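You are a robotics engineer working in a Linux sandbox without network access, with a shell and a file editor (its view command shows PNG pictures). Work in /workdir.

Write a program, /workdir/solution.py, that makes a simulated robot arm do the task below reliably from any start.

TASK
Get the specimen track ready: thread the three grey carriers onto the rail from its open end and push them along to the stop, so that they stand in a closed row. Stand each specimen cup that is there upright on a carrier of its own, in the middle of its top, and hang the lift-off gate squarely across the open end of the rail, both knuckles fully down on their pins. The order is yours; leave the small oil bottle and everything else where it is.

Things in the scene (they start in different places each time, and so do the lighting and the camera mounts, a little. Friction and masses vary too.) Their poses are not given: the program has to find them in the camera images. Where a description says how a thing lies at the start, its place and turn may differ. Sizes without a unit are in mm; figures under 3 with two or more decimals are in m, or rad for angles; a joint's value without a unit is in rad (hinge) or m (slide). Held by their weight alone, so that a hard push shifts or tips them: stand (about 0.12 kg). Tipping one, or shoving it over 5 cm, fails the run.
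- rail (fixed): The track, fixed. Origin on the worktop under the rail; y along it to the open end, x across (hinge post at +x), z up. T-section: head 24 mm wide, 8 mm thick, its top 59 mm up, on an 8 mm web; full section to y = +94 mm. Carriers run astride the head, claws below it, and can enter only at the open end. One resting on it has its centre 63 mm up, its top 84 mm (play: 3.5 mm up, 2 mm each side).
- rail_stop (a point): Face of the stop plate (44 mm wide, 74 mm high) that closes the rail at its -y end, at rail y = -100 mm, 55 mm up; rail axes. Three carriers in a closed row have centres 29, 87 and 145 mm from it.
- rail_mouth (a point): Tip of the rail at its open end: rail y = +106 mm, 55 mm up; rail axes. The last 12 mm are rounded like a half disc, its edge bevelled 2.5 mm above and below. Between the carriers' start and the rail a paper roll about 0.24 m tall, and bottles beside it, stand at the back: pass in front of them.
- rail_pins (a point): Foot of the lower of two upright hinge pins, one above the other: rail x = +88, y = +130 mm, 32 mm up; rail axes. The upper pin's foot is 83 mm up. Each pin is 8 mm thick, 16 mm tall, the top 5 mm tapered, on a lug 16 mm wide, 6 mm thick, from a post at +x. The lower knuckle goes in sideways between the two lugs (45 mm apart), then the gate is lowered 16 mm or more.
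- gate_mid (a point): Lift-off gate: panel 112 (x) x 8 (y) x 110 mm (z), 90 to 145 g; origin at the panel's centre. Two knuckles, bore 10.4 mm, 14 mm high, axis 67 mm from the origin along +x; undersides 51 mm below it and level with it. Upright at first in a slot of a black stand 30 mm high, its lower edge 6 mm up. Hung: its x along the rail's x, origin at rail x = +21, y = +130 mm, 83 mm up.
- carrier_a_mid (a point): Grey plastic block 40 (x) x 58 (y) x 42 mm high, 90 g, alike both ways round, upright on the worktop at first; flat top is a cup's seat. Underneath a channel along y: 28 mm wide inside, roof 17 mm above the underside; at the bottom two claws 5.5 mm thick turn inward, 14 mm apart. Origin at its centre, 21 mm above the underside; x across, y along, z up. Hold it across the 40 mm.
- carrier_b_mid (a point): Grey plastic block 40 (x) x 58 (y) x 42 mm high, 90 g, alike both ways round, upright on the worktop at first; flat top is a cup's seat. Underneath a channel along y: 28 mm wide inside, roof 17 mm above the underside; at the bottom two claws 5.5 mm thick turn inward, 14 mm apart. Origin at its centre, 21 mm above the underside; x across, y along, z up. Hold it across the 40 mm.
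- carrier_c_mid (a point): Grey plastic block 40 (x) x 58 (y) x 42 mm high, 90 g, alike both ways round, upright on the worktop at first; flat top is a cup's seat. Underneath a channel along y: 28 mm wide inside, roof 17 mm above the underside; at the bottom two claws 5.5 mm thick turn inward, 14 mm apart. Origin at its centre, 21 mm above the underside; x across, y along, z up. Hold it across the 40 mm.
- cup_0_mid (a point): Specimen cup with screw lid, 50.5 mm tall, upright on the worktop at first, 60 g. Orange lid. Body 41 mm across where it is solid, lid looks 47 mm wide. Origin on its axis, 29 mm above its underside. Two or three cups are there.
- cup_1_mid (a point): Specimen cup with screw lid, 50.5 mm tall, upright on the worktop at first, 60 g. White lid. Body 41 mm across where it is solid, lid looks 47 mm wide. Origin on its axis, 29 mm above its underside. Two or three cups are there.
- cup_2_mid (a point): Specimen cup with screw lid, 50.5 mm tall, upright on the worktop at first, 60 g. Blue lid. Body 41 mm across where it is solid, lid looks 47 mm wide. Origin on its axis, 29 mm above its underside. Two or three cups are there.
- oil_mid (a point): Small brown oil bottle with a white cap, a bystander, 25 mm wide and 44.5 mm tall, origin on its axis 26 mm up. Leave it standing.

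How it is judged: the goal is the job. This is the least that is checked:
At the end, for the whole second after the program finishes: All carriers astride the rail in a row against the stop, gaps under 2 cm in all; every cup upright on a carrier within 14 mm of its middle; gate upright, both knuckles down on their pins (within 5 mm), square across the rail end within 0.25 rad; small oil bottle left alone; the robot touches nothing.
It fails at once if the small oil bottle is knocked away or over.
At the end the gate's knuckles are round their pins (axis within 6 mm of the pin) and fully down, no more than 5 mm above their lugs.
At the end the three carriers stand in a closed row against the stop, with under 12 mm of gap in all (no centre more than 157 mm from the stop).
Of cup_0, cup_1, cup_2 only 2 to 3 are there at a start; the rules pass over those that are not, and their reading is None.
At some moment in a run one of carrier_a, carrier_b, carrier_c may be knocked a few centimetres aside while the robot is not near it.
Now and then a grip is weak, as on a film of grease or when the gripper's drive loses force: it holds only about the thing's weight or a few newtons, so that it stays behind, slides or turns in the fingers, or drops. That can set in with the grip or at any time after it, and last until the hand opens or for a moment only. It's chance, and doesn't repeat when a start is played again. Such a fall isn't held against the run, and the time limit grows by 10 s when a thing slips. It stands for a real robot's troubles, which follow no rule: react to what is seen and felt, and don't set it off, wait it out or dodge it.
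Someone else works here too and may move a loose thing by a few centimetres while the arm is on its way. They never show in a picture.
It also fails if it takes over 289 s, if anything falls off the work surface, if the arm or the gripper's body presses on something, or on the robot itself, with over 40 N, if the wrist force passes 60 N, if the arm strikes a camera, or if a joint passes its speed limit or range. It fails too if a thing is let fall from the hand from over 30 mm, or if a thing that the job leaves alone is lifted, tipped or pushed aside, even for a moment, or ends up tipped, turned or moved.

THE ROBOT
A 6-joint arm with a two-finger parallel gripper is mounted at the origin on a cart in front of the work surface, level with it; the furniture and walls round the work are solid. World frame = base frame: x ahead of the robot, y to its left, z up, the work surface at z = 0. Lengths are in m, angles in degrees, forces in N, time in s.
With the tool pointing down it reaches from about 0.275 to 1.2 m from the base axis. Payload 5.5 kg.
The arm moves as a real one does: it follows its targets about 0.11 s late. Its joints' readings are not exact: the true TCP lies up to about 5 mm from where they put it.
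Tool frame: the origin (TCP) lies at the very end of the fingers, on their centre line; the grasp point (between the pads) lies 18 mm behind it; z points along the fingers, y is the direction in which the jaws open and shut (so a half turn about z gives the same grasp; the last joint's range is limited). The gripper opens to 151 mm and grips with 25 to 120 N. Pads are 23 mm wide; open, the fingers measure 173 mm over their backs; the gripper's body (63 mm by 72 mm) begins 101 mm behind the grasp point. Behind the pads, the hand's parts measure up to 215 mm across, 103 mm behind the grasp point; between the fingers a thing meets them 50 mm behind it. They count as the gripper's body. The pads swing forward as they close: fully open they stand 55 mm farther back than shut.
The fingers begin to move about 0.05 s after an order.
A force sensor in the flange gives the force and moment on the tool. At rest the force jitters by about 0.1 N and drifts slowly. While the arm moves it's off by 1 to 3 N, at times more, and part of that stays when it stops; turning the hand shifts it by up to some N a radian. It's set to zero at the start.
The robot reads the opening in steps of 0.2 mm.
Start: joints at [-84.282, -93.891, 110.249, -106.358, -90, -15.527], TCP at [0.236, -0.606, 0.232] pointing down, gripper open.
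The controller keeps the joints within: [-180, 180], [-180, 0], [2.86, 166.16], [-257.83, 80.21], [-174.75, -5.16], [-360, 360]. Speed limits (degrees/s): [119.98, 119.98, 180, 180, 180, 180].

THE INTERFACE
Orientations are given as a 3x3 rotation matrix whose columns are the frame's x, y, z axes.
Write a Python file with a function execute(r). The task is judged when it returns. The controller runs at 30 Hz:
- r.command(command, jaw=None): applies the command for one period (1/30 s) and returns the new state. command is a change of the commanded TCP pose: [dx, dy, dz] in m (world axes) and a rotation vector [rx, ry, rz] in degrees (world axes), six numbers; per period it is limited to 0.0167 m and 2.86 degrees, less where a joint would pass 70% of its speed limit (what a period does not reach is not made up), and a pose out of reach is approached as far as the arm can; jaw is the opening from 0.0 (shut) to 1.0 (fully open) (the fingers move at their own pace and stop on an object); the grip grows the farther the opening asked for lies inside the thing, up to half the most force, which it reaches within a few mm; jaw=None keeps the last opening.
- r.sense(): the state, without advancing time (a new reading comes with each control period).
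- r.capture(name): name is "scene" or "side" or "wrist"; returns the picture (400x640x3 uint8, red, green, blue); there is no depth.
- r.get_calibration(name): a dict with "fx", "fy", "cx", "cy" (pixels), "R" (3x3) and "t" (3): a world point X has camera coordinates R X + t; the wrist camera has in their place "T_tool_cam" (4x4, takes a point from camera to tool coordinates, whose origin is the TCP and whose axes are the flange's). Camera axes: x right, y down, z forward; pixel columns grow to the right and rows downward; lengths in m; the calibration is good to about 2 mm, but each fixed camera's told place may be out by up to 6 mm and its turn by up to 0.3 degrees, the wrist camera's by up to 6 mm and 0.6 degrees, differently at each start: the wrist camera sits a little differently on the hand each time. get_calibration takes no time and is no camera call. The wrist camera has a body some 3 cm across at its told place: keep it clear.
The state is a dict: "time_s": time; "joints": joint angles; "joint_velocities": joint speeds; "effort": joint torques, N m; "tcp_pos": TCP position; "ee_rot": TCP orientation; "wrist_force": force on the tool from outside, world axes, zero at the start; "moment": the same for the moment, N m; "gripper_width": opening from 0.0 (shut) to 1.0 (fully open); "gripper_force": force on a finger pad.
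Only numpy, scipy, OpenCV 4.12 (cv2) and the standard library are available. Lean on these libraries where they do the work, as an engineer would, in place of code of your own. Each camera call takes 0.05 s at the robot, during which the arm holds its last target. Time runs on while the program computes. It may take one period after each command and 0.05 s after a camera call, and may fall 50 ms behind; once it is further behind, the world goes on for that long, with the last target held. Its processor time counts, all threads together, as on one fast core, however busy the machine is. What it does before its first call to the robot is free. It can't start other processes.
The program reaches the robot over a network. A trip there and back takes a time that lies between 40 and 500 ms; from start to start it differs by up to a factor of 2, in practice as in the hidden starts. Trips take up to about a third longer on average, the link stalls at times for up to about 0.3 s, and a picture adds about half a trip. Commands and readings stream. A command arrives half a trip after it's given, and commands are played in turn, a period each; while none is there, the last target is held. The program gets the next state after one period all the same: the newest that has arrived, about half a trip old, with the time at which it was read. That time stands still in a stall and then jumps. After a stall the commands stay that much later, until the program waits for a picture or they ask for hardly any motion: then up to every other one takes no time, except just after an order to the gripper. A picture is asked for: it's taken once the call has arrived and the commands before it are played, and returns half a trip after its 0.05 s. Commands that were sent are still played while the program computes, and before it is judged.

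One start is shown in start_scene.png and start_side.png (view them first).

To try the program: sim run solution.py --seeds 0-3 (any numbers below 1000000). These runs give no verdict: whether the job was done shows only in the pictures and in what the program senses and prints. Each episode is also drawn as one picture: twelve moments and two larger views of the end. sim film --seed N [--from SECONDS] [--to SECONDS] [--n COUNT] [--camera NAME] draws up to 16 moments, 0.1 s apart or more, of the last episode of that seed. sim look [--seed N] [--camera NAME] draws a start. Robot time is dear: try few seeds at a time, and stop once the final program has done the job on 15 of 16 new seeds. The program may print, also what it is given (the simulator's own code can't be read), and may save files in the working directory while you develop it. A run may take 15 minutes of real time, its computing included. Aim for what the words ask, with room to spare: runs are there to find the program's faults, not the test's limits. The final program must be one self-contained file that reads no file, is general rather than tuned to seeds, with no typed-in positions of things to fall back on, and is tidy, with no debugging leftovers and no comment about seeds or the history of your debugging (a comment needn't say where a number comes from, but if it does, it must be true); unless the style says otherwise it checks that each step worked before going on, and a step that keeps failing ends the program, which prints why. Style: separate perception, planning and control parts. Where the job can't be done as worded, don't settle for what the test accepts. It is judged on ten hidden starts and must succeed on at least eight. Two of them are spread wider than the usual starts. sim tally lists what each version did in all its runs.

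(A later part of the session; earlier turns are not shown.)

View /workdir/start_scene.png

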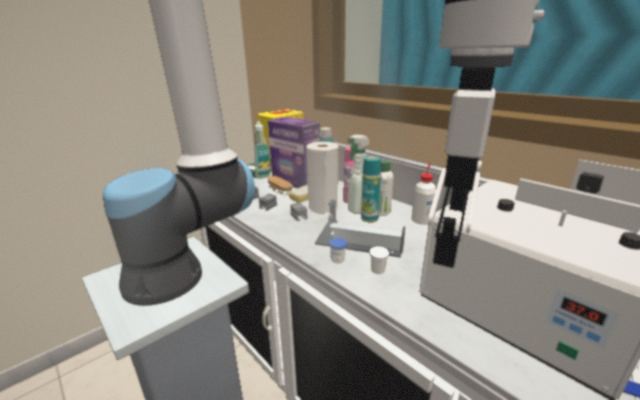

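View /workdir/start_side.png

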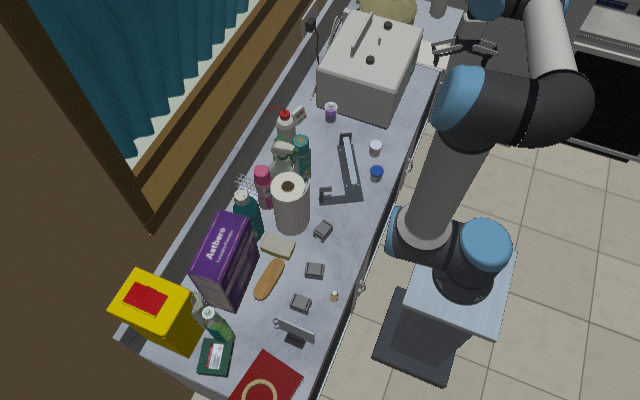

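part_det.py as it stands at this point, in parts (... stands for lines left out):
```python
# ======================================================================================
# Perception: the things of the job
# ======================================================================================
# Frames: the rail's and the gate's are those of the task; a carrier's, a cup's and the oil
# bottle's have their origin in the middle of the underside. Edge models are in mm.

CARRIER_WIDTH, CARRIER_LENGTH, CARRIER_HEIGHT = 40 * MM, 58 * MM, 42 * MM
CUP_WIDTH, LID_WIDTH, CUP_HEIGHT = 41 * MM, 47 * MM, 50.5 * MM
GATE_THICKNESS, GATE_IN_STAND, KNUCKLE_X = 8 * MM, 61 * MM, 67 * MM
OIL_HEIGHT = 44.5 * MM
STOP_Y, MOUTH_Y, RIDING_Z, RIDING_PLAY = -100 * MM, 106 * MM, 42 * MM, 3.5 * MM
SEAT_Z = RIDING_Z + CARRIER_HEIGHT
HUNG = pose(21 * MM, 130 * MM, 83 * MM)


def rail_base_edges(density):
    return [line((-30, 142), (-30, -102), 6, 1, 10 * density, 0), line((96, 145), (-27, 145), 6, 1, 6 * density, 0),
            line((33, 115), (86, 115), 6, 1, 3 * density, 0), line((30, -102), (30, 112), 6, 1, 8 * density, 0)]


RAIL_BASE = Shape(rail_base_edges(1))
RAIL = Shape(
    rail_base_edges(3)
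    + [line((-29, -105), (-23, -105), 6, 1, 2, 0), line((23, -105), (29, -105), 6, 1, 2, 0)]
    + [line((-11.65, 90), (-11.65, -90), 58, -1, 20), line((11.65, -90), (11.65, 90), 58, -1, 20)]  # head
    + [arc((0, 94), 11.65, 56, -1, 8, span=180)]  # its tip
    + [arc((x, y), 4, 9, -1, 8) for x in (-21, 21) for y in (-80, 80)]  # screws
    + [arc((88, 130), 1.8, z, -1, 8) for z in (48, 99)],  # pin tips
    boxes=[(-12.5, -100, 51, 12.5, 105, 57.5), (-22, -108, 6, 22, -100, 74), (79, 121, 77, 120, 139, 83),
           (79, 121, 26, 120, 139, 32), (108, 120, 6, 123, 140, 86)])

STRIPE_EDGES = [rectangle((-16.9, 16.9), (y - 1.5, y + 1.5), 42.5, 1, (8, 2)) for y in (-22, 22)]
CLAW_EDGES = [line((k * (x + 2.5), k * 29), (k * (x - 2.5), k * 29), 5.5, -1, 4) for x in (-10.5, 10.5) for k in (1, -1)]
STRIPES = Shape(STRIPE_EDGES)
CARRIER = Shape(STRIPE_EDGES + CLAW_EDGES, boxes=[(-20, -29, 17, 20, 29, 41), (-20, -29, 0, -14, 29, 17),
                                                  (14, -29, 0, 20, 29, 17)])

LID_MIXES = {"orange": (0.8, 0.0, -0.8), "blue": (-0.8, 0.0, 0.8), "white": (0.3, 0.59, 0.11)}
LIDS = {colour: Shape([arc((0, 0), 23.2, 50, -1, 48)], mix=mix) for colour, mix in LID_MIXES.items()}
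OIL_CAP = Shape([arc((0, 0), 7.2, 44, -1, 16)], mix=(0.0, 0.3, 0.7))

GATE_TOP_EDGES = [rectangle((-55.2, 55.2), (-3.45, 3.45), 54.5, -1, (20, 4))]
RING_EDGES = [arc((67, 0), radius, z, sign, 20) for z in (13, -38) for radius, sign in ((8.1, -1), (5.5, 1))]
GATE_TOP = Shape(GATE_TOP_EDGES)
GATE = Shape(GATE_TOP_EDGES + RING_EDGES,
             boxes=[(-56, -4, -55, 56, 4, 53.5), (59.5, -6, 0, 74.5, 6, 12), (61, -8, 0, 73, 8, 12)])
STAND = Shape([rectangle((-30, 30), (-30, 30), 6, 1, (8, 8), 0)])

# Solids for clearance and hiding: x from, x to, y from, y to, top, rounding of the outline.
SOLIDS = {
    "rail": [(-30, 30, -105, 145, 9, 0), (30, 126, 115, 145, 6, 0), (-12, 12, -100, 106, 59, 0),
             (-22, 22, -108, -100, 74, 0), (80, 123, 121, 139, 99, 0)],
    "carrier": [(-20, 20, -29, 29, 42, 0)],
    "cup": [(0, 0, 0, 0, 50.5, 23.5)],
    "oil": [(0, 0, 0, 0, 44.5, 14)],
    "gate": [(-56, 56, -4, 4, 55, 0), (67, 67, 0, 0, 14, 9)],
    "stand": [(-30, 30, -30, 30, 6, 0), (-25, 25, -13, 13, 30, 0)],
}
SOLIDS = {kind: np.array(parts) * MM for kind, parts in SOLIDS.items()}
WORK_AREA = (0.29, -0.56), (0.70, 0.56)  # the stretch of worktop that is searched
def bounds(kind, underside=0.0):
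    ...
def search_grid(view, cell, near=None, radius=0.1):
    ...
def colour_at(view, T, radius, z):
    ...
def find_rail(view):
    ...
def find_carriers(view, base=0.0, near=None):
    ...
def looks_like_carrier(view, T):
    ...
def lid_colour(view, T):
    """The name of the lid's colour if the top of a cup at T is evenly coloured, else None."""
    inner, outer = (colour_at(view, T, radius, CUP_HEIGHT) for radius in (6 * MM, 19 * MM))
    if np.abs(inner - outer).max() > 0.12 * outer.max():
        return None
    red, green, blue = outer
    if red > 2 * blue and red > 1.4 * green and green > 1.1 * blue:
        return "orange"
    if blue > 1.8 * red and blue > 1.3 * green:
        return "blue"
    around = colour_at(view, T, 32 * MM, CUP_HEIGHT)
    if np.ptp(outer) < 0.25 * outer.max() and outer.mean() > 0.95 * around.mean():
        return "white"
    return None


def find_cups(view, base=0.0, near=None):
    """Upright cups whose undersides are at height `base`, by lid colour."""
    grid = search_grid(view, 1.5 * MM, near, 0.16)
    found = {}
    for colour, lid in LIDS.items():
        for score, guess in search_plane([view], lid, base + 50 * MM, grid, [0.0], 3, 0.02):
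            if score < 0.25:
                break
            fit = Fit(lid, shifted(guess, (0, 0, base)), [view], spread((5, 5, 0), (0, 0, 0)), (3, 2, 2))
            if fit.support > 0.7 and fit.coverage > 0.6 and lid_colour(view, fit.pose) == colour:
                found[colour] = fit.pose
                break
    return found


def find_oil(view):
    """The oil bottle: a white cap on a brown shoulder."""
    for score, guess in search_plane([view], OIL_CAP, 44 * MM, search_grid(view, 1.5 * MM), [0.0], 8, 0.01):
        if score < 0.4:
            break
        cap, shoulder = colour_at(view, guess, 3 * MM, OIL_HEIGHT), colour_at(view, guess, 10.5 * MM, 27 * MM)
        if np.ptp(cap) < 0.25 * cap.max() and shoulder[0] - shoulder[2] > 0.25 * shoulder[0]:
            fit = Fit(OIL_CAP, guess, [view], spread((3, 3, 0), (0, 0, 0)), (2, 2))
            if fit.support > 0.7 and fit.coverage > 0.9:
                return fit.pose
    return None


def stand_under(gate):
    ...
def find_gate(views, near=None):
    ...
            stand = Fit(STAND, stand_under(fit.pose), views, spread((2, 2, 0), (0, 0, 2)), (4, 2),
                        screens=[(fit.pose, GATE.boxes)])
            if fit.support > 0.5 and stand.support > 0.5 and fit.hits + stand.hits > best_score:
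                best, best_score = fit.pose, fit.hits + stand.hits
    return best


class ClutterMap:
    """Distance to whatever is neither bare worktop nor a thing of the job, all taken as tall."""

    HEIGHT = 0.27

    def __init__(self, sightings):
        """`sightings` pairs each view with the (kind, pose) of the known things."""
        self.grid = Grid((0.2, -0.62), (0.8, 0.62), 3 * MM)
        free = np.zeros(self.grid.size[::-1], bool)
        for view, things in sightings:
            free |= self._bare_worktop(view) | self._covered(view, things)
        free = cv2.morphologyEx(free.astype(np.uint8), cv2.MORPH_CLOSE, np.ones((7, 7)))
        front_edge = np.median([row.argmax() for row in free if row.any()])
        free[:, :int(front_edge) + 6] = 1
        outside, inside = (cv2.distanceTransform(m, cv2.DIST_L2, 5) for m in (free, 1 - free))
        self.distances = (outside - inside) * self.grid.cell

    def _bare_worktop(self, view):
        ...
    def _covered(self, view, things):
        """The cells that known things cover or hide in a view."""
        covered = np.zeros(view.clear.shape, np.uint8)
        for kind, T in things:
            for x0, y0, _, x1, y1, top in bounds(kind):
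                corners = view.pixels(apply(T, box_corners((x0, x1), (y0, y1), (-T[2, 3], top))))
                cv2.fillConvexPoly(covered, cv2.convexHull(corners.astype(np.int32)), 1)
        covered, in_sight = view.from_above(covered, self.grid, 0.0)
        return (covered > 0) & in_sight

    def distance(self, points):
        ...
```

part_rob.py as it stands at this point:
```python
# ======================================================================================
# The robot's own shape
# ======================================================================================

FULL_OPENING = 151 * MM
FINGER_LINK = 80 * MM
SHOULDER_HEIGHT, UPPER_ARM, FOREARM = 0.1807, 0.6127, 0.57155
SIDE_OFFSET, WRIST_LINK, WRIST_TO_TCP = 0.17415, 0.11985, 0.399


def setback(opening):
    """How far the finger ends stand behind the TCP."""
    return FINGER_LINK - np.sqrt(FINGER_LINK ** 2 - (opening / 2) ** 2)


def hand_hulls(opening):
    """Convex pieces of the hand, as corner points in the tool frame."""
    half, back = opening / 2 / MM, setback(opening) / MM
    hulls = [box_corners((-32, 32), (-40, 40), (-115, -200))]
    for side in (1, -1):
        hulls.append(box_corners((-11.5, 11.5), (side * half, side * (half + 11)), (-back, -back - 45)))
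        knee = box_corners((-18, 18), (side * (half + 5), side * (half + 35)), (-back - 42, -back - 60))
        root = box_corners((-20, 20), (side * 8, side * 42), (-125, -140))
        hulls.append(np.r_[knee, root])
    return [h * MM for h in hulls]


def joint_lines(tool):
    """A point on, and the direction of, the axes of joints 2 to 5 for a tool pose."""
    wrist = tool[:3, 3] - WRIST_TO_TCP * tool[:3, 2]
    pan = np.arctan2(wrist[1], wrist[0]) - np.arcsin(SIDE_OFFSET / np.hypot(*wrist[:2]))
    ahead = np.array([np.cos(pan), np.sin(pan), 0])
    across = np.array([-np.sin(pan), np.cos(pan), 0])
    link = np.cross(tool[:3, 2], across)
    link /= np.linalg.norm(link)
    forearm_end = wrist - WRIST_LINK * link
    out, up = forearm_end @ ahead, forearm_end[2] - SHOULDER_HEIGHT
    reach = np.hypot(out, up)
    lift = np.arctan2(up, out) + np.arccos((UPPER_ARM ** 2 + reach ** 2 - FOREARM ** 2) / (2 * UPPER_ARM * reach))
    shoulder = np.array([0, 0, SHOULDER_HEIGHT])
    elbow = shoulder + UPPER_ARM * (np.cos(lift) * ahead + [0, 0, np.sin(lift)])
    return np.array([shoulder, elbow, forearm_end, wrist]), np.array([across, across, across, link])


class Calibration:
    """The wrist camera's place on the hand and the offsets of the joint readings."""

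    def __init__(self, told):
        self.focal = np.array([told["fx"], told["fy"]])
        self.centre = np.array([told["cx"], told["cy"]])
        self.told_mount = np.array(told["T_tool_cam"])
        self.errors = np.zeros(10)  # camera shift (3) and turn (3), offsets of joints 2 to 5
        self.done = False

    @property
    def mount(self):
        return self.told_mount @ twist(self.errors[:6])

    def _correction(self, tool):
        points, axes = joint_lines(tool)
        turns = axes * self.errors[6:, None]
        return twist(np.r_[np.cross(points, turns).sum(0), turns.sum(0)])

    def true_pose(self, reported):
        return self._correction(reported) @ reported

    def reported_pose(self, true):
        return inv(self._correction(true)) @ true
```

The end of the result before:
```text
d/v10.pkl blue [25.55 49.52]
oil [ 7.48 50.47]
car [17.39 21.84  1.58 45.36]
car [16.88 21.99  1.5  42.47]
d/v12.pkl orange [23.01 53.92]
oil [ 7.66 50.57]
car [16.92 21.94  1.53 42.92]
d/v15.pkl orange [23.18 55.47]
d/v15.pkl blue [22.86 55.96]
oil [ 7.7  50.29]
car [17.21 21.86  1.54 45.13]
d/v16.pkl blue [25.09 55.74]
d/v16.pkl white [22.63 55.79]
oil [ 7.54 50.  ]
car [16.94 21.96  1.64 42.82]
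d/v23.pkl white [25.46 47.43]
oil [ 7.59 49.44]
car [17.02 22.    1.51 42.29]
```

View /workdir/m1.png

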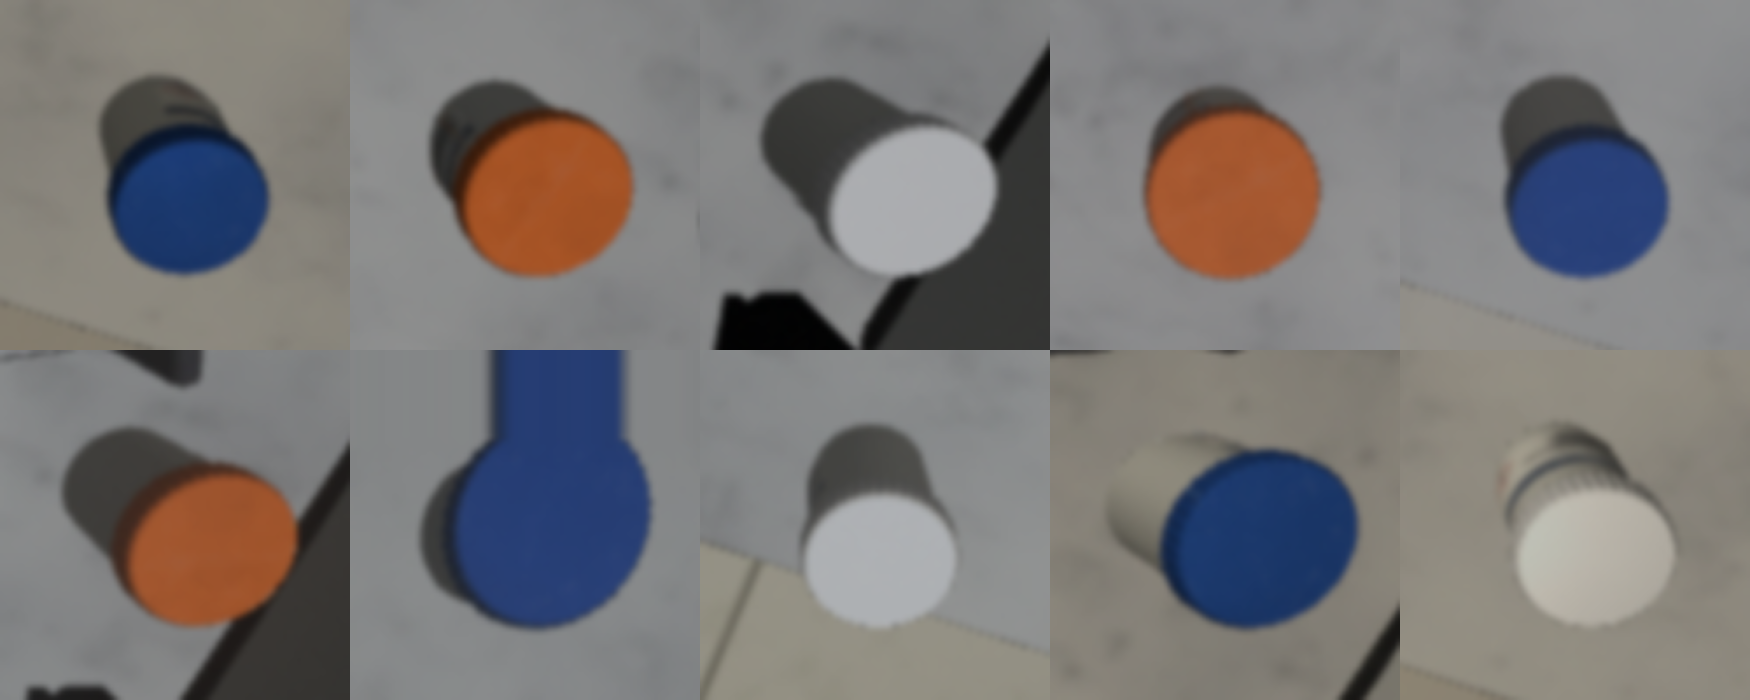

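```bash
cd /workdir; python3 - <<'E'
import re
s=open('part_det.py').read()
s=s.replace("CUP_WIDTH, LID_WIDTH, CUP_HEIGHT = 41 * MM, 47 * MM, 50.5 * MM","CUP_WIDTH = 41 * MM\nLID_TOP, CAP_TOP = 55.5 * MM, 50.3 * MM  # as they show in pictures, some 5 mm above the solid part")
s=s.replace("OIL_HEIGHT = 44.5 * MM\n","").replace("OIL_HEIGHT","CAP_TOP").replace("CUP_HEIGHT","LID_TOP")
s=s.replace("23.2, 50, -1","22.9, LID_TOP / MM, -1").replace("7.2, 44, -1","7.6, CAP_TOP / MM, -1").replace("base + 50 * MM","base + LID_TOP").replace("OIL_CAP, 44 * MM","OIL_CAP, CAP_TOP")
s=s.replace("50.5, 23.5)","56, 23.5)").replace("44.5, 14)","51, 14)").replace("10.5 * MM, 27 * MM","10.5 * MM, 31 * MM")
s=s.replace("""        free = np.zeros(self.grid.size[::-1], bool)
        for view, things in sightings:
            free |= self._bare_worktop(view) | self._covered(view, things)
""","""        bare = np.any([self._bare_worktop(view) for view in views], 0)
        covered, in_sight = np.swapaxes([self._covered(view, things) for view in views], 0, 1)
        free = bare | (in_sight.any(0) & (covered | ~in_sight).all(0))
""").replace('''sightings):
        """`sightings` pairs each view with the (kind, pose) of the known things."""
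''','''views, things):
''').replace("The cells that known things cover or hide in a view.","The cells that known things cover or hide in a view, and the cells in sight.").replace("""        covered, in_sight = view.from_above(covered, self.grid, 0.0)
        return (covered > 0) & in_sight
""","""        covered, in_sight = view.from_above(cv2.dilate(covered, np.ones((9, 9))), self.grid, 0.0)
        return covered > 0, in_sight
""")
s=s.replace("class ClutterMap:",'''def find_held(view, shape, expected, sigmas):
    """Where a thing sits in the hand, also after it has slid or turned between the pads."""
    def fit_from(start, reaches):
        return Fit(shape, view.tool @ start, [view], sigmas, reaches)

    best = fit_from(expected, (4, 3, 2, 2))
    if best.support < 0.7:
        pads = pose(z=-18 * MM)
        starts = [pads @ twist((0, 0, slide, 0, turn, 0)) @ inv(pads) @ expected
                  for slide in (0, 8 * MM, 16 * MM, 24 * MM) for turn in np.arange(-30, 31, 6) * DEG]
        starts += [shifted(expected, (aside, 0, 0)) for aside in np.arange(-18, 19, 6) * MM]
        best = max([best] + [fit_from(start, (6, 3, 2)) for start in starts], key=lambda f: f.hits)
        best = fit_from(inv(view.tool) @ best.pose, (2, 2))
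    return inv(view.tool) @ best.pose if best.support > 0.55 and best.coverage > 0.25 else None


class ClutterMap:''')
s+='''class Scene:
    """What is known of the things on the worktop; a thing in the hand is not in it."""

    def __init__(self, rail):
        self.rail = rail
        self.carriers = []  # loose ones
        self.row = []  # carriers on the rail, from the stop on
        self.cups = {}
        self.gate = self.stand = self.oil = self.clutter = None

    def things(self):
        listed = [("rail", self.rail), ("gate", self.gate), ("stand", self.stand), ("oil", self.oil)]
        listed += [("carrier", T) for T in self.carriers + self.row] + [("cup", T) for T in self.cups.values()]
        return [(kind, T) for kind, T in listed if T is not None]

    def on_rail(self, T):
        """A pose's position in rail axes."""
        return apply(inv(self.rail), T[:3, 3])

    def seat_of(self, cup):
        """The index of the carrier a cup stands on, or None."""
        near = [i for i, carrier in enumerate(self.row) if gap(cup, carrier) < CARRIER_LENGTH / 2]
        return near[0] if near and cup[2, 3] > SEAT_Z / 2 else None

    def note_loose_things(self, view):
        """Bring the things on the worktop up to date; returns the carriers and cups seen."""
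        carriers = find_carriers(view)
        unseen = [old for old in self.carriers if all(gap(old, new) > 0.03 for new in carriers)]
        newcomers = [new for new in carriers if all(gap(old, new) > 0.03 for old in self.carriers)]
        while unseen and newcomers and len(unseen) + len(carriers) + len(self.row) > CARRIERS:
            unseen.pop(int(np.argmin([min(gap(old, new) for new in newcomers) for old in unseen])))
        self.carriers = carriers + unseen
        cups = find_cups(view)
        self.cups.update(cups)
        oil = find_oil(view)
        self.oil = self.oil if oil is None else oil
        return carriers, cups

    def note_gate(self, views, near=None):
        gate = find_gate(views, near)
        if gate is not None:
            self.gate, self.stand = gate, stand_under(gate)
        return gate

    def note_row(self, view):
        """Bring the carriers on the rail and the cups on them up to date, from a view of the whole rail."""
        middle = self.rail[:2, 3]
        cups = find_cups(view, SEAT_Z, middle)
        cups = {colour: T for colour, T in cups.items() if abs(self.on_rail(T)[0]) < CARRIER_WIDTH}
        self.cups = {colour: T for colour, T in self.cups.items() if T[2, 3] < SEAT_Z / 2} | cups
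        bare = [T for T in find_carriers(view, RIDING_Z, middle)
                if abs(self.on_rail(T)[0]) < 5 * MM and abs(np.sin(yaw_of(T) - yaw_of(self.rail))) < 0.12]
        under_cups = [old for old in self.row if all(gap(old, T) > CARRIER_LENGTH / 2 for T in bare)
                      and any(gap(old, cup) < 0.045 for cup in cups.values())]
        self.row = sorted(bare + under_cups, key=lambda T: self.on_rail(T)[1])

    def rail_seen_in(self, view, screens=()):
        """The rail as it lies in one picture, which takes out what error the calibration leaves there."""
        screens = [(T, bounds(kind)) for kind, T in self.things() if kind in ("carrier", "cup")] + list(screens)
        fit = Fit(RAIL, self.rail, [view], spread((1, 1, 0.4), (0, 0, 0.05)), (3, 2, 2), screens)
        return fit.pose if fit.support > 0.6 else self.rail


'''
s=s.replace("CARRIER_WIDTH, CARRIER_LENGTH,","CARRIERS = 3\nCARRIER_WIDTH, CARRIER_LENGTH,",1)
open('part_det.py','w').write(s)
s=open('part_rob.py').read()
a=s.index("def hand_hulls");b=s.index("def joint_lines")
s=s[:a]+'''def hand_hulls(opening):
    """Convex pieces of the hand in the tool frame, each given by a lower and an upper rectangle."""
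    def level(depth, y0, y1, z):
        return box_corners((-depth, depth), (y0, y1), (z,)) * MM

    half, back = opening / 2 / MM, setback(opening) / MM
    hulls = [np.r_[level(32, -40, 40, -115), level(32, -40, 40, -200)]]
    for side in (1, -1):
        pad = side * half, side * (half + 11)
        knee = side * (half + 5), side * (half + 35)
        hulls.append(np.r_[level(11.5, *pad, -back), level(11.5, *pad, -back - 45)])
        hulls.append(np.r_[level(18, *knee, -back - 42), level(18, *knee, -back - 62)])
        hulls.append(np.r_[level(18, *knee, -back - 55), level(20, side * 8, side * 42, -130)])
    return hulls


'''+s[b:]
open('part_rob.py','w').write(s)
E
cat > part_plan.py <<'E'
# ======================================================================================
# Planning: clearance, grasps and routes
# ======================================================================================

NEAREST_X = 0.36  # the hand keeps this far ahead of the base, over the worktop and clear of the arm
FLIP = hand_pose(0, 0, 0, 0)


def waypoint(T, from_yaw):
    """A tool pose as (x, y, z, yaw, tilt), its yaw reached from `from_yaw` within the last joint's range."""
    yaw = from_yaw + wrap(yaw_of(T) - from_yaw)
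    if abs(yaw - from_yaw) > 30 * DEG:
        yaw += 2 * np.pi * (int(yaw < -275 * DEG) - int(yaw > 85 * DEG))
    return np.r_[T[:3, 3], yaw, untwist(pose(yaw=-yaw) @ T @ FLIP)[3:]]


def waypoint_pose(w):
    return pose(*w[:4]) @ twist(np.r_[0, 0, 0, w[4:]]) @ FLIP


def fill(corners, counts):
    """A lattice of points between eight corners."""
    u, v, w = (np.linspace([1, 0], [0, 1], n) for n in counts)
    return np.einsum("ai,bj,ck,ijkx->abcx", u, v, w, corners.reshape(2, 2, 2, 3)).reshape(-1, 3)


def hand_points(opening, calibration):
    camera = calibration.mount[:3, 3] + box_corners(*[(-0.02, 0.02)] * 3)
    return np.vstack([fill(hull, (4, 3, 2)) for hull in hand_hulls(opening)] + [fill(camera, (2, 2, 2))])


def load_points(kind, held):
    """Points of a thing in the hand, in the tool frame."""
    x0, y0, _, x1, y1, top = np.r_[bounds(kind)[:, :3].min(0), bounds(kind)[:, 3:].max(0)]
    heights = (-top, top) if kind == "gate" else (0, top)
    return apply(held, fill(box_corners((x0, x1), (y0, y1), heights), (7 if kind == "gate" else 3, 4, 2)))


def clearance(points, things):
    """Least distance from the points to the things; negative inside one."""
    least = np.inf
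    for kind, T in things:
        x, y, z = apply(inv(T), points).T
        for x0, x1, y0, y1, top, rounding in SOLIDS[kind]:
            dx, dy = np.maximum(x0 - x, x - x1), np.maximum(y0 - y, y - y1)
            aside = np.hypot(np.maximum(dx, 0), np.maximum(dy, 0)) + np.minimum(np.maximum(dx, dy), 0)
            least = min(least, np.maximum(aside - rounding, z - top).min())
    return least


class Grasp:
    """A tool pose, the opening to come down with, the width to be held, and a cost in mm of clearance."""

    def __init__(self, tool, opening, width, cost):
        self.tool, self.opening, self.width, self.cost = tool, opening, width, cost
        self.room = None


def carrier_grasps(carrier):
    """Across the width; as a last resort across the length, to move it somewhere roomier."""
    options = []
    for turn in (-np.pi / 2, np.pi / 2):
        for along in (0, -6, 6, -12, 12):
            for opening, tightness in ((56, 0), (48, 3)):
                for height, shallowness in ((16, 0), (24, 4)):
                    tool = carrier @ hand_pose(0, along * MM, height * MM, turn)
                    options.append(Grasp(tool, opening * MM, CARRIER_WIDTH, 0.4 * abs(along) + tightness + shallowness))
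        options.append(Grasp(carrier @ hand_pose(0, 0, 14 * MM, turn + np.pi / 2), 68 * MM, CARRIER_LENGTH, 25))
    return options


def cup_grasps(cup):
    x, y, z = cup[:3, 3]
    return [Grasp(hand_pose(x, y, z + 20 * MM, yaw), opening * MM, CUP_WIDTH, tightness)
            for yaw in np.arange(0, 360, 15) * DEG for opening, tightness in ((62, 0), (54, 3))]


def gate_grasps(gate):
    """Over its centre of mass, the camera above the knuckles."""
    return [Grasp(gate @ hand_pose(2 * MM, 0, 21 * MM, 0), 26 * MM, GATE_THICKNESS, 0)]


class Planner:
    def __init__(self, scene, calibration):
        self.scene, self.calibration = scene, calibration

    def best_grasp(self, options, target, from_yaw):
        """The option with most room round the hand and least turning."""
        others = [(kind, T) for kind, T in self.scene.things() if T is not target]
        hands = {opening: hand_points(opening, self.calibration) for opening in {g.opening for g in options}}

        def cost(grasp):
            points = apply(grasp.tool, hands[grasp.opening])
            grasp.room = clearance(points, others)
            clutter = self.scene.clutter.distance(points).min()
            turning = abs(waypoint(grasp.tool, from_yaw)[3] - from_yaw)
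            crowding = 1.5 * max(12 - grasp.room / MM, 0) + 6 * max(2 - grasp.room / MM, 0)
            return grasp.cost + crowding + 0.4 * max(35 - clutter / MM, 0) + 1.5 * turning

        return min(options, key=cost)

    def _room(self, tools, body):
        points = np.vstack([apply(T, body) for T in tools])
        return clearance(points, self.scene.things()), self.scene.clutter.distance(points).min()

    def route(self, start, goal, opening, load=None):
        """Waypoints from one waypoint to a tool pose: up, across, and down, no higher than need be."""
        end = waypoint(goal, start[3])
        body = hand_points(opening, self.calibration)
        if load is not None:
            body = np.r_[body, load_points(*load)]
        at_ends = self._room([waypoint_pose(start), goal], body)
        wanted = np.minimum((10 * MM, 25 * MM), np.array(at_ends) - 2 * MM)
        candidates = []
        for rise in (0, 0.02, 0.045, 0.07, 0.11, 0.2):
            z = min(max(start[2], end[2]) + rise, ClutterMap.HEIGHT + 0.12)
            first, last = np.r_[start[:2], z, start[3:]], np.r_[end[:2], z, end[3:]]
            ways = [[]]
            for lane in np.arange(NEAREST_X, 0.5, 0.03):
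                ways.append([np.r_[lane, (first + share * (last - first))[1:]] for share in (0.2, 0.8)])
            for way in ways:
                path = np.array([start, first, *way, last, end])
                length = np.linalg.norm(np.diff(path[:, :3], axis=0), axis=1).sum()
                candidates.append((length + (3 * rise + self._over_oil(path) if load else 0), path))
        best, best_shortfall = None, np.inf
        for _, path in sorted(candidates, key=lambda c: c[0]):
            steps = pace(path, 15 * MM, 8 * DEG)
            shortfall = np.maximum(wanted - self._room(map(waypoint_pose, steps), body), 0).sum()
            if shortfall < best_shortfall - MM:
                best, best_shortfall = path, shortfall
            if shortfall < MM:
                break
        return best

    def _over_oil(self, path):
        """Extra cost of carrying a load above the oil bottle."""
        if self.scene.oil is None:
            return 0.0
        nearest = np.linalg.norm(pace(path, 10 * MM, np.inf)[:, :2] - self.scene.oil[:2, 3], axis=1).min()
        return 5 * max(0.08 - nearest, 0)

    def free_spot(self, tool, kind, held):
        """A tool pose that stands the load on the worktop, nearby and with room round it."""
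        body = np.r_[hand_points(64 * MM, self.calibration), load_points(kind, held)]
        now = tool @ held
        spots = [pose(x, now[1, 3] + dy, 0, yaw_of(now)) @ inv(held)
                 for x in np.arange(NEAREST_X + 0.02, 0.5, 0.025) for dy in np.arange(-0.15, 0.16, 0.025)]

        def cost(spot):
            return gap(spot, tool) - 8 * min(*self._room([spot], body), 0.025)

        return min(spots, key=cost)


def pace(path, stride, turn):
    """Points along a path of waypoints, at most a stride or a turn apart."""
    points = [path[0]]
    for a, b in zip(path[:-1], path[1:]):
        count = np.ceil(max(np.linalg.norm(b[:3] - a[:3]) / stride, np.linalg.norm(b[3:] - a[3:]) / turn) - 1e-6)
        points.extend(np.linspace(a, b, int(max(count, 0)) + 1)[1:])
    return np.array(points)


E
cat > part_ctl.py <<'E'
# ======================================================================================
# Control: moving, feeling and gripping
# ======================================================================================

PERIOD = 1 / 30


class StepFailed(Exception):
    """A step did not work, but may if it is tried again."""


class Arm:
    """The robot in calibrated coordinates."""

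    CONTACT = 6.0  # N, above what the sensor is off by while the arm moves
    LEAD = 1.5 * MM  # how far the target may run ahead of the readings where contact is likely

    def __init__(self, robot):
        self.robot = robot
        self.calibration = Calibration(robot.get_calibration("wrist"))
        self.state = robot.sense()
        self.sent = self._reading()
        self.yaw = yaw_of(self.sent)
        self.jaw_order = None
        self.asked_opening = self.opening
        self.force_zero = np.zeros(3)

    def _reading(self):
        T = np.eye(4)
        T[:3, :3], T[:3, 3] = self.state["ee_rot"], self.state["tcp_pos"]
        return T

    @property
    def pose(self):
        return self.calibration.true_pose(self._reading())

    @property
    def target(self):
        return self.calibration.true_pose(self.sent)

    @property
    def waypoint(self):
        return waypoint(self.target, self.yaw)

    @property
    def opening(self):
        return self.state["gripper_width"] * FULL_OPENING

    @property
    def time(self):
        return self.state["time_s"]

    def step(self, T=None):
        """One control period, towards T or holding still."""
        goal = self.sent if T is None else self.calibration.reported_pose(T)
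        shift = goal[:3, 3] - self.sent[:3, 3]
        turn = Rotation.from_matrix(goal[:3, :3] @ self.sent[:3, :3].T).as_rotvec(degrees=True)
        self.state = self.robot.command([*shift, *turn], self.jaw_order)
        self.jaw_order, self.sent = None, goal
        self.yaw += wrap(yaw_of(goal) - self.yaw)

    def hold(self, periods):
        for _ in range(periods):
            self.step()

    def settle(self):
        """Wait for readings of the arm at rest on its target."""
        for _ in range(60):
            off = untwist(inv(self.sent) @ self._reading())
            still = np.abs(self.state["joint_velocities"]).max() < 0.6
            if still and np.linalg.norm(off[:3]) < 0.2 * MM and np.linalg.norm(off[3:]) < 0.05 * DEG:
                return
            self.step()
        self.sent = self._reading()

    def follow(self, path, speed=0.3, turn_rate=75 * DEG):
        """Run through waypoints with smooth starts, stops and corners."""
        points = pace(path, speed * PERIOD, turn_rate * PERIOD)
        if len(points) < 2:
            return
        window = np.hanning(min(len(points) + 7, 16))[1:-1]
        strides = np.transpose([np.convolve(column, window / window.sum()) for column in np.diff(points, axis=0).T])
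        for point in points[0] + np.cumsum(strides, axis=0):
            self.step(waypoint_pose(point))

    def move(self, T, speed=0.2):
        self.follow(np.array([self.waypoint, waypoint(T, self.yaw)]), speed)

    def rise(self, height, speed=0.15):
        self.move(shifted(self.target, (0, 0, height)), speed)

    def look(self):
        self.hold(7)
        picture = self.robot.capture("wrist")
        self.state = self.robot.sense()
        self.settle()
        return View(picture, self._reading(), self.opening, self.calibration)

    def tare(self):
        self.settle()
        readings = []
        for _ in range(3):
            self.step()
            readings.append(self.state["wrist_force"])
        self.force_zero = np.mean(readings, 0)

    def feel(self, goal, speed, careful=()):
        """Move straight to a position until something is touched; returns the force felt, or None.

        `careful` lists stretches, as distances left to the goal, in which contact is likely. There
        the target stays just ahead of the readings, so that late readings cannot cause a hard push.
        """
        start = self.target
        length = np.linalg.norm(goal - start[:3, 3])
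        way = (goal - start[:3, 3]) / max(length, 1e-9)
        sent = rate = 0.0
        acceleration = 0.4
        deadline = self.time + 3 + length / speed + sum(far - near for far, near in careful) / self.LEAD
        while self.time < deadline:
            reached = (self.pose[:3, 3] - start[:3, 3]) @ way
            force = self.state["wrist_force"] - self.force_zero
            if np.linalg.norm(force) > self.CONTACT:
                for back in np.linspace(sent, min(reached, sent), int((sent - min(reached, sent)) / (3 * MM)) + 2)[1:]:
                    self.step(shifted(start, way * back))
                return force
            if reached > length - 0.2 * MM:
                self.step(shifted(start, way * length))
                return None
            allowed = min([length] + [max(length - far, reached + self.LEAD) for far, near in careful
                                      if reached + self.LEAD < length - near])
            rate = min(rate + acceleration * PERIOD, speed, np.sqrt(2 * acceleration * max(allowed - sent, 0)))
            sent = min(sent + rate * PERIOD, max(allowed, sent))
            self.step(shifted(start, way * sent))
        raise StepFailed("the arm does not follow")

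    def slide(self, goal, speed, careful=()):
        """Like feel, but gives way to side forces. Returns how far short of the goal it was stopped."""
        goal = goal.copy()
        way = goal - self.target[:3, 3]
        way /= np.linalg.norm(way)
        for _ in range(12):
            force = self.feel(goal, speed, careful)
            left = (goal - self.target[:3, 3]) @ way
            if force is None:
                return 0.0
            against = -force @ way
            sideways = force + against * way
            if np.linalg.norm(sideways) < 0.4 * against:
                break
            give = 0.4 * MM * sideways / np.linalg.norm(sideways)
            goal += give
            self.step(shifted(self.target, give))
            self.hold(10)
            careful = [*careful, (left, left - 3 * MM)]
        return left

    def set_jaw(self, opening):
        self.asked_opening = opening
        self.jaw_order = opening / FULL_OPENING

    def await_jaw(self):
        for _ in range(75):
            if abs(self.opening - self.asked_opening) < 1.5 * MM:
                return
            self.step()
        raise StepFailed("the fingers do not reach their opening")

    def open_to(self, opening):
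        self.set_jaw(opening)
        self.await_jaw()

    def grip(self, width):
        """Close on a thing of a given width; True if it is held firmly."""
        self.set_jaw(max(width - 8 * MM, 0))
        firm = 0
        for _ in range(55):
            self.step()
            firm = firm + 1 if self.state["gripper_force"] > 20 else 0
            if firm == 5:
                return self.holds(width)
        return False

    def holds(self, width):
        return -3 * MM < self.opening - width < 8 * MM


E
cat > part_job.py <<'E'
# ======================================================================================
# The job
# ======================================================================================

class JobFailed(Exception):
    """The job cannot be finished."""


class Job:
    TRIES = 4
    ROW_TOLERANCE = 2.5 * MM
    SEAT_TOLERANCE = 6 * MM

    # Viewpoints (x, y, z, yaw) with the hand above the tall things or in front of them. Those over
    # the rail's half differ in yaw and height, which is what the calibration needs.
    RAIL_HALF = [(0.42, -0.30, 0.28, -60), (0.49, -0.19, 0.21, 20), (0.47, -0.12, 0.18, -70), (0.47, -0.29, 0.28, -170)]
    CARRIER_HALF = [(0.45, 0.03, 0.28, -180), (0.45, 0.29, 0.28, -180)]

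    # What the pads leave free of a held thing's pose.
    LOOSENESS = {"carrier": spread((1.5, 3, 3), (3, 0.3, 0.5)), "cup": spread((3, 3, 3), (0, 0, 0)),
                 "gate": spread((3, 1.5, 3), (0.5, 3, 0.5))}

    def __init__(self, robot):
        self.arm = Arm(robot)
        self.scene = self.planner = None
        self.load = None  # (kind, pose in the tool frame)

    def report(self, text):
        print(f"{self.arm.time:6.1f} s  {text}")

    def run(self):
        self.survey()
        while len(self.scene.row) < CARRIERS:
            self.attempt(self.mount_carrier)
        self.attempt(self.close_row)
        for _ in range(2 * len(LIDS)):
            if self.unseated_cups():
                self.attempt(self.seat_cup)
        self.attempt(self.hang_gate)
        self.attempt(self.final_check)
        self.report("done")

    def attempt(self, step):
        for _ in range(self.TRIES):
            try:
                return step()
            except StepFailed as trouble:
                self.report(f"{step.__name__}: {trouble}")
                reason = trouble
            self.recover()
        raise JobFailed(f"{step.__name__} keeps failing: {reason}")

    def recover(self):
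        """Empty the hand, and look everything over if a thing is not where it was thought to be."""
        if self.load:
            self.put_down()
        scene = self.scene
        if len(scene.carriers) + len(scene.row) < CARRIERS or self.colours - set(scene.cups) or scene.gate is None:
            self.search()

    # ---- looking ----

    def tour(self, viewpoints):
        views = []
        for x, y, z, yaw in viewpoints:
            self.arm.move(hand_pose(x, y, z, yaw * DEG), 0.3)
            views.append(self.arm.look())
        return views

    def survey(self):
        arm = self.arm
        arm.rise(0.28 - arm.target[2, 3])
        views = self.tour(self.RAIL_HALF + self.CARRIER_HALF)
        for view in views[0], views[3]:
            arm.calibration.errors[:], arm.calibration.done = 0, False
            rail, support = calibrate(arm.calibration, views[:5], RAIL, find_rail(view))
            if np.median(support) > 0.8:
                break
        else:
            raise JobFailed("the rail was not found")
        self.scene = Scene(rail)
        self.planner = Planner(self.scene, arm.calibration)
        for view in views:
            view.refresh()
        for view in views[1:3] + views[:1] + views[3:]:
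            self.scene.note_loose_things(view)
        self.scene.note_gate(views[-1:])
        self.scene.clutter = ClutterMap(views, self.scene.things())
        self.colours = set(self.scene.cups)
        self.report(f"found {len(self.scene.carriers)} carriers and the cups: {', '.join(sorted(self.colours))}")
        if len(self.scene.carriers) < CARRIERS or len(self.colours) < 2 or self.scene.gate is None:
            self.search()

    def search(self):
        """Look the rail and the whole work area over afresh."""
        self.inspect_row()
        self.arm.set_jaw(FULL_OPENING)
        self.arm.rise(0.28 - self.arm.target[2, 3])
        self.scene.carriers = []
        views = self.tour([(0.45, -0.33, 0.28, -160), (0.47, -0.15, 0.28, -180), (0.45, 0.1, 0.28, -180),
                           (0.45, 0.33, 0.28, -180)])
        for view in views:
            self.scene.note_loose_things(view)
        if self.scene.gate is None:
            self.scene.note_gate(views[-1:])
        self.colours |= set(self.scene.cups)

    def inspect_row(self):
        self.travel(self.scene.rail @ hand_pose(0, 15 * MM, 0.2, -np.pi / 2), 70 * MM)
        view = self.arm.look()
        self.scene.note_row(view)
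        return view

    # ---- handling ----

    def travel(self, goal, opening=None):
        arm = self.arm
        if self.load:
            arm.follow(self.planner.route(arm.waypoint, goal, arm.opening, self.load), 0.22, 65 * DEG)
        else:
            arm.set_jaw(opening)
            arm.follow(self.planner.route(arm.waypoint, goal, max(opening, min(arm.opening, 70 * MM))))
            arm.await_jaw()

    def pick(self, kind, target, grasps, locate):
        """Hover over a thing until it is seen where it is expected, then take it. Returns it and the grasp."""
        arm = self.arm
        top = target[2, 3] + SOLIDS[kind][:, 4].max()
        grasp = self.planner.best_grasp(grasps(target), target, arm.yaw)
        for _ in range(4):
            hover = shifted(grasp.tool, (0, 0, top + 35 * MM - grasp.tool[2, 3]))
            self.travel(hover, grasp.opening)
            target = locate(arm.look(), target)
            grasp = self.planner.best_grasp(grasps(target), target, arm.yaw)
            if gap(grasp.tool, hover) < 13 * MM and abs(wrap(yaw_of(grasp.tool) - yaw_of(hover))) < 20 * DEG:
                break
        else:
            raise StepFailed(f"the {kind} does not stay in place")
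        if grasp.room < 0:
            raise StepFailed(f"no room for the fingers round the {kind}")
        arm.set_jaw(grasp.opening)
        arm.move(shifted(grasp.tool, (0, 0, top + 15 * MM - grasp.tool[2, 3])))
        arm.await_jaw()
        arm.tare()
        entry = top - grasp.tool[2, 3] - setback(grasp.opening)
        careful = [(entry + 3 * MM, entry - (9 if kind == "cup" else 4) * MM)]
        if arm.feel(grasp.tool[:3, 3], 0.06, careful) is not None:
            arm.move(hover)
            raise StepFailed(f"the fingers met something on the way down to the {kind}")
        if not arm.grip(grasp.width):
            arm.open_to(grasp.opening)
            arm.move(hover)
            raise StepFailed(f"no firm grip on the {kind}")
        self.load = kind, inv(arm.target) @ target
        self.grasp = grasp
        return target

    def check_load(self, shape):
        """Look at the thing in the hand. Returns the view and how far it has slipped: distance, angle."""
        kind, expected = self.load
        view = self.arm.look()
        if not self.arm.holds(self.grasp.width):
            self.load = None
            self.arm.set_jaw(self.grasp.opening)
            raise StepFailed(f"the {kind} has left the hand")
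        held = find_held(view, shape, expected, self.LOOSENESS[kind])
        if held is None:
            raise StepFailed(f"the {kind} is not seen in the hand as it was taken")
        self.load = kind, held
        slip = untwist(inv(expected) @ held)
        return view, np.linalg.norm(slip[:3]), np.linalg.norm(slip[3:])

    def require_steady(self, shape):
        view, distance, angle = self.check_load(shape)
        if distance > 5 * MM or angle > 4 * DEG:
            raise StepFailed(f"the {self.load[0]} slips in the fingers")
        return view

    def release(self, opening, rise):
        self.arm.open_to(opening)
        self.load = None
        self.arm.rise(rise)

    def put_down(self):
        """Stand the load on a free part of the worktop."""
        arm, (kind, held) = self.arm, self.load
        if kind == "gate":
            raise JobFailed("the gate cannot be put down")
        spot = self.planner.free_spot(arm.target, kind, held)
        self.travel(shifted(spot, (0, 0, 25 * MM)))
        arm.tare()
        arm.feel(spot[:3, 3] - (0, 0, 2 * MM), 0.02, [(12 * MM, 0)])
        self.release(self.grasp.opening, 75 * MM)
        self.scene.note_loose_things(arm.look())

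    # ---- carriers ----

    def locate_carrier(self, view, expected):
        scene = self.scene
        seen, _ = scene.note_loose_things(view)
        if scene.gate is not None and gap(scene.gate, view.tool) < 0.16:
            scene.note_gate([view], scene.gate[:2, 3])
        if not seen:
            scene.carriers = [T for T in scene.carriers if T is not expected]
            raise StepFailed("the carrier is not where it was")
        return min(seen, key=lambda T: gap(T, expected))

    def next_carrier(self):
        """The carrier that is easiest to take, and of those the nearest to the rail."""
        def cost(carrier):
            grasp = self.planner.best_grasp(carrier_grasps(carrier), carrier, self.arm.yaw)
            return grasp.cost + max(10 - grasp.room / MM, 0) + 10 * gap(carrier, self.scene.rail)

        if not self.scene.carriers:
            raise StepFailed("a carrier is missing")
        return min(self.scene.carriers, key=cost)

    def mount_carrier(self):
        arm, scene = self.arm, self.scene
        if len(scene.row) == CARRIERS:
            return
        carrier = self.pick("carrier", self.next_carrier(), carrier_grasps, self.locate_carrier)
        scene.carriers = [T for T in scene.carriers if T is not carrier]
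        held = self.load[1]
        if held[0, 1] > 0:  # either end may lead: take the one on the camera's side
            self.load = "carrier", held @ pose(yaw=np.pi)
        arm.rise(20 * MM, 0.08)
        if self.grasp.width != CARRIER_WIDTH:
            return self.put_down()
        self.require_steady(CARRIER)

        riding = RIDING_Z + RIDING_PLAY / 2
        touching = MOUTH_Y + CARRIER_LENGTH / 2
        before_mouth = pose(0, touching + 8 * MM, riding)
        self.travel(scene.rail @ before_mouth @ inv(self.load[1]))
        view = self.require_steady(CARRIER)
        held = self.load[1]
        rail = scene.rail_seen_in(view, [(view.tool @ held, bounds("carrier"))])
        arm.move(rail @ before_mouth @ inv(held))
        arm.tare()

        home = STOP_Y + (len(scene.row) + 0.5) * CARRIER_LENGTH
        beyond = home - 3 * MM
        mouth = touching - beyond
        short = arm.slide((rail @ pose(0, beyond, riding) @ inv(held))[:3, 3], 0.08,
                          [(mouth, mouth - 14 * MM), (5 * MM, 0)])
        if short > mouth - 40 * MM:
            arm.move(shifted(arm.target, rail[:3, 1] * (mouth - short + 10 * MM)), 0.04)
            raise StepFailed("the carrier does not go onto the rail")
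        count = len(scene.row)
        scene.row.append(arm.target @ held)
        self.release(49 * MM, 45 * MM)
        self.inspect_row()
        if len(scene.row) <= count:
            raise StepFailed("the carrier is not on the rail")
        self.report(f"carrier {len(scene.row)} is on the rail, slack {self.row_slack() / MM:.1f} mm")
        if self.row_slack() > self.ROW_TOLERANCE:
            self.push_row()

    def row_slack(self):
        """The gaps in the row, all together."""
        row = self.scene.row
        return self.scene.on_rail(row[-1])[1] - STOP_Y - (len(row) - 0.5) * CARRIER_LENGTH

    def push_row(self):
        """Push the carriers on the rail to the stop with the shut fingers."""
        arm, scene = self.arm, self.scene
        reach, height = CARRIER_LENGTH / 2 + 11.5 * MM, 67 * MM
        slack = self.row_slack()
        behind = scene.on_rail(scene.row[-1])[1] + reach + 7 * MM
        start = scene.rail @ hand_pose(0, behind, height, -np.pi / 2)
        self.travel(shifted(start, (0, 0, 80 * MM)), 0.0)
        arm.move(shifted(start, (0, 0, 25 * MM)))
        arm.tare()
        if arm.feel(start[:3, 3], 0.03, [(21 * MM, 13 * MM)]) is None:
            arm.feel(start[:3, 3] - scene.rail[:3, 1] * (slack + 11 * MM), 0.03, [(8 * MM, 0)])
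            arm.move(shifted(arm.target, scene.rail[:3, 1] * 5 * MM))
        arm.rise(80 * MM)
        self.inspect_row()

    def close_row(self):
        if len(self.scene.row) == CARRIERS and self.row_slack() > self.ROW_TOLERANCE:
            self.push_row()
        if len(self.scene.row) < CARRIERS or self.row_slack() > self.ROW_TOLERANCE:
            raise StepFailed("the row is not closed")

    # ---- cups ----

    def unseated_cups(self):
        scene = self.scene
        self.colours |= set(scene.cups)
        seated = {colour for colour, cup in scene.cups.items()
                  if scene.seat_of(cup) is not None and gap(cup, scene.row[scene.seat_of(cup)]) < self.SEAT_TOLERANCE}
        return self.colours - seated

    def seat_cup(self):
        arm, scene = self.arm, self.scene
        unseated = self.unseated_cups()
        if not unseated:
            return
        waiting = sorted(unseated & set(scene.cups))
        if not waiting:
            raise StepFailed(f"a cup is missing: {', '.join(unseated)}")

        def ease(colour):
            cup = scene.cups[colour]
            return cup[2, 3] > SEAT_Z / 2, min(self.planner.best_grasp(cup_grasps(cup), cup, arm.yaw).room, 12 * MM)

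        def locate(view, expected):
            seen = scene.note_loose_things(view)[1] if expected[2, 3] < SEAT_Z / 2 else find_cups(view, SEAT_Z)
            if colour not in seen:
                del scene.cups[colour]
                raise StepFailed(f"the {colour} cup is not where it was")
            scene.cups[colour] = seen[colour]
            return seen[colour]

        colour = max(waiting, key=ease)
        self.pick("cup", scene.cups[colour], cup_grasps, locate)
        del scene.cups[colour]
        arm.rise(20 * MM, 0.08)
        self.require_steady(LIDS[colour])

        taken = {scene.seat_of(cup) for cup in scene.cups.values()}
        carrier = next(T for i, T in enumerate(scene.row) if i not in taken)
        seat = pose(*carrier[:2, 3], SEAT_Z)
        yaw = yaw_of(self.planner.best_grasp([g for g in cup_grasps(seat) if g.opening < 60 * MM], None, arm.yaw).tool)

        def tool_for_seat():
            down = hand_pose(0, 0, 0, yaw)
            return shifted(down, seat[:3, 3] - apply(down, self.load[1][:3, 3]))

        self.travel(shifted(tool_for_seat(), (0, 0, 15 * MM)))
        self.require_steady(LIDS[colour])
        arm.move(shifted(tool_for_seat(), (0, 0, 10 * MM)))
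        arm.tare()
        arm.feel(tool_for_seat()[:3, 3] - (0, 0, 4 * MM), 0.03, [(8 * MM, 0)])
        scene.cups[colour] = seat
        self.release(54 * MM, 55 * MM)
        self.inspect_row()
        if colour in self.unseated_cups():
            raise StepFailed(f"the {colour} cup does not stand in the middle of its carrier")
        self.report(f"the {colour} cup stands {gap(scene.cups[colour], carrier) / MM:.1f} mm from its carrier's middle")

    # ---- gate ----

    def locate_gate(self, view, expected):
        self.scene.note_loose_things(view)
        gate = self.scene.note_gate([view], expected[:2, 3])
        if gate is None:
            self.scene.gate = None
            raise StepFailed("the gate is not where it was")
        return gate

    def hang_gate(self):
        arm, scene = self.arm, self.scene
        if scene.gate is None:
            raise StepFailed("the gate is not in its stand")
        self.pick("gate", scene.gate, gate_grasps, self.locate_gate)
        scene.gate = None
        arm.rise(40 * MM, 0.06)
        self.check_load(GATE)
        lift, aside = 22 * MM, 22 * MM
        self.travel(scene.rail @ pose(-aside, 0, lift) @ HUNG @ inv(self.load[1]))
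        view, _, _ = self.check_load(GATE)
        held = self.load[1]
        rail = scene.rail_seen_in(view, [(view.tool @ held, bounds("gate", -55 * MM))])
        down = rail @ HUNG @ inv(held)
        arm.move(shifted(down, rail[:3, :3] @ (-aside, 0, lift)))
        arm.tare()
        if arm.feel(down[:3, 3] + (0, 0, lift), 0.03, [(aside - 3 * MM, 8 * MM)]) is not None:
            raise StepFailed("the knuckles do not pass between the lugs")
        self.arm.look()
        short = arm.slide(down[:3, 3] - (0, 0, 5 * MM), 0.03, [(24 * MM, 14 * MM), (8 * MM, 0)])
        self.report(f"short {short / MM:.1f}")
        if short > 9 * MM:
            raise StepFailed("the knuckles do not go down their pins")
        self.release(26 * MM, 70 * MM)
        scene.gate = scene.rail @ HUNG
        arm.look()

    def final_check(self):
        self.inspect_row()


def execute(r):
    cv2.setNumThreads(1)
    try:
        Job(r).run()
    except JobFailed as trouble:
        print(f"Stopped: {trouble}")
E
cat > part_head.py <<'E'
"""Get the specimen track ready: carriers onto the rail, cups onto the carriers, gate onto its pins.

Perception fits edge models of the things to wrist pictures, after calibrating the camera and the
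joint readings on the fixed rail. Planning chooses grasps and routes by their clearance. Control
moves the arm and feels for contact. The job joins the three and checks every step.
"""

E
cat > dev_tail.py <<'E'


_execute = execute
def execute(r):
    import pickle, traceback, sys
    log={'s':[],'v':[],'ev':[]}
    class W:
        def command(s,c,jaw=None):
            st=r.command(c,jaw);log['s'].append(np.r_[st['time_s'],st['tcp_pos'],st['wrist_force'],st['gripper_width']*151,st['gripper_force'],c[:3]]);return st
        def sense(s): return r.sense()
        def get_calibration(s,n): return r.get_calibration(n)
        def capture(s,n):
            im=r.capture(n);log['v'].append((im,r.sense(),r.get_calibration(n)));return im
    global find_held
    fh=find_held
    def find_held(view,shape,expected,sig):
        h=fh(view,shape,expected,sig);F=Fit(shape,view.tool@(expected if h is None else h),[view],sig,(2,))
        print('     held v%d'%(len(log['v'])-1),None if h is None else np.round(untwist(inv(expected)@h)/np.r_[[MM]*3,[DEG]*3],1),round(F.support,2),round(F.coverage,2),'in tool',None if h is None else np.round(h[:3,3]*1000,1))
        log['ev'].append((len(log['v'])-1,expected,h));return h
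    rs=Scene.rail_seen_in
    def rs2(s,view,screens=()):
        T=rs(s,view,screens);print('     rail',np.round(untwist(inv(s.rail)@T)/np.r_[[MM]*3,[DEG]*3],2)[[0,1,2,5]]);log['rail']=s.rail;log['err']=view.calibration.errors;return T
    Scene.rail_seen_in=rs2
    fe=Arm.feel
    def fe2(s,goal,speed,careful=()):
        t=s.time;f=fe(s,goal,speed,careful)
        if f is not None: print('     touch %.1f-%.1f'%(t,s.time),np.round(f,1),'left %.1f'%(np.linalg.norm(goal-s.target[:3,3])*1000))
        return f
    Arm.feel=fe2
    try: _execute(W())
    except Exception: print(traceback.format_exc())
    key=int(r.get_calibration('side')['t'][0]*1e6)%10000
    print('log',key)
    pickle.dump(log,open('/workdir/d/run%d.pkl'%key,'wb'))
E
cat > mk.sh <<'E'
cat part_head.py part_geo.py part_rob.py part_fit.py part_det.py part_plan.py part_ctl.py part_job.py > solution.py; cat solution.py dev_tail.py > dev.py
E
sh mk.sh; sim run dev.py --seeds 1
```

```text
seed 1: stopped at 44.11 s: the force at the wrist passed 60 N (44.11 s, 1.15 s of it while the program computed)
  peaks (forces smoothed over 0.04 s; joint_speed as a share of its limit): {'wrist_N': 70.94, 'joint_speed': 0.46}; upsets: ['carrier_b knocked at 36.0 s']
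  printed:
      12.9 s  found 3 carriers and the cups: blue, orange, white
         held v7 [ 0.1  1.  -2.1  0.2 -0.   0. ] 1.0 0.64 in tool [-1.  -0.1 18.1]
         held v8 [-0.1 -0.6  0.6 -0.4 -0.   0. ] 1.0 0.64 in tool [-0.4 -0.  17.6]
         rail [ 0.04  0.12 -0.04 -0.  ]
      43.6 s  mount_carrier: the arm does not follow
seed 1 drawn, picture: /workdir/pics/film_14_1.png
1 run
```

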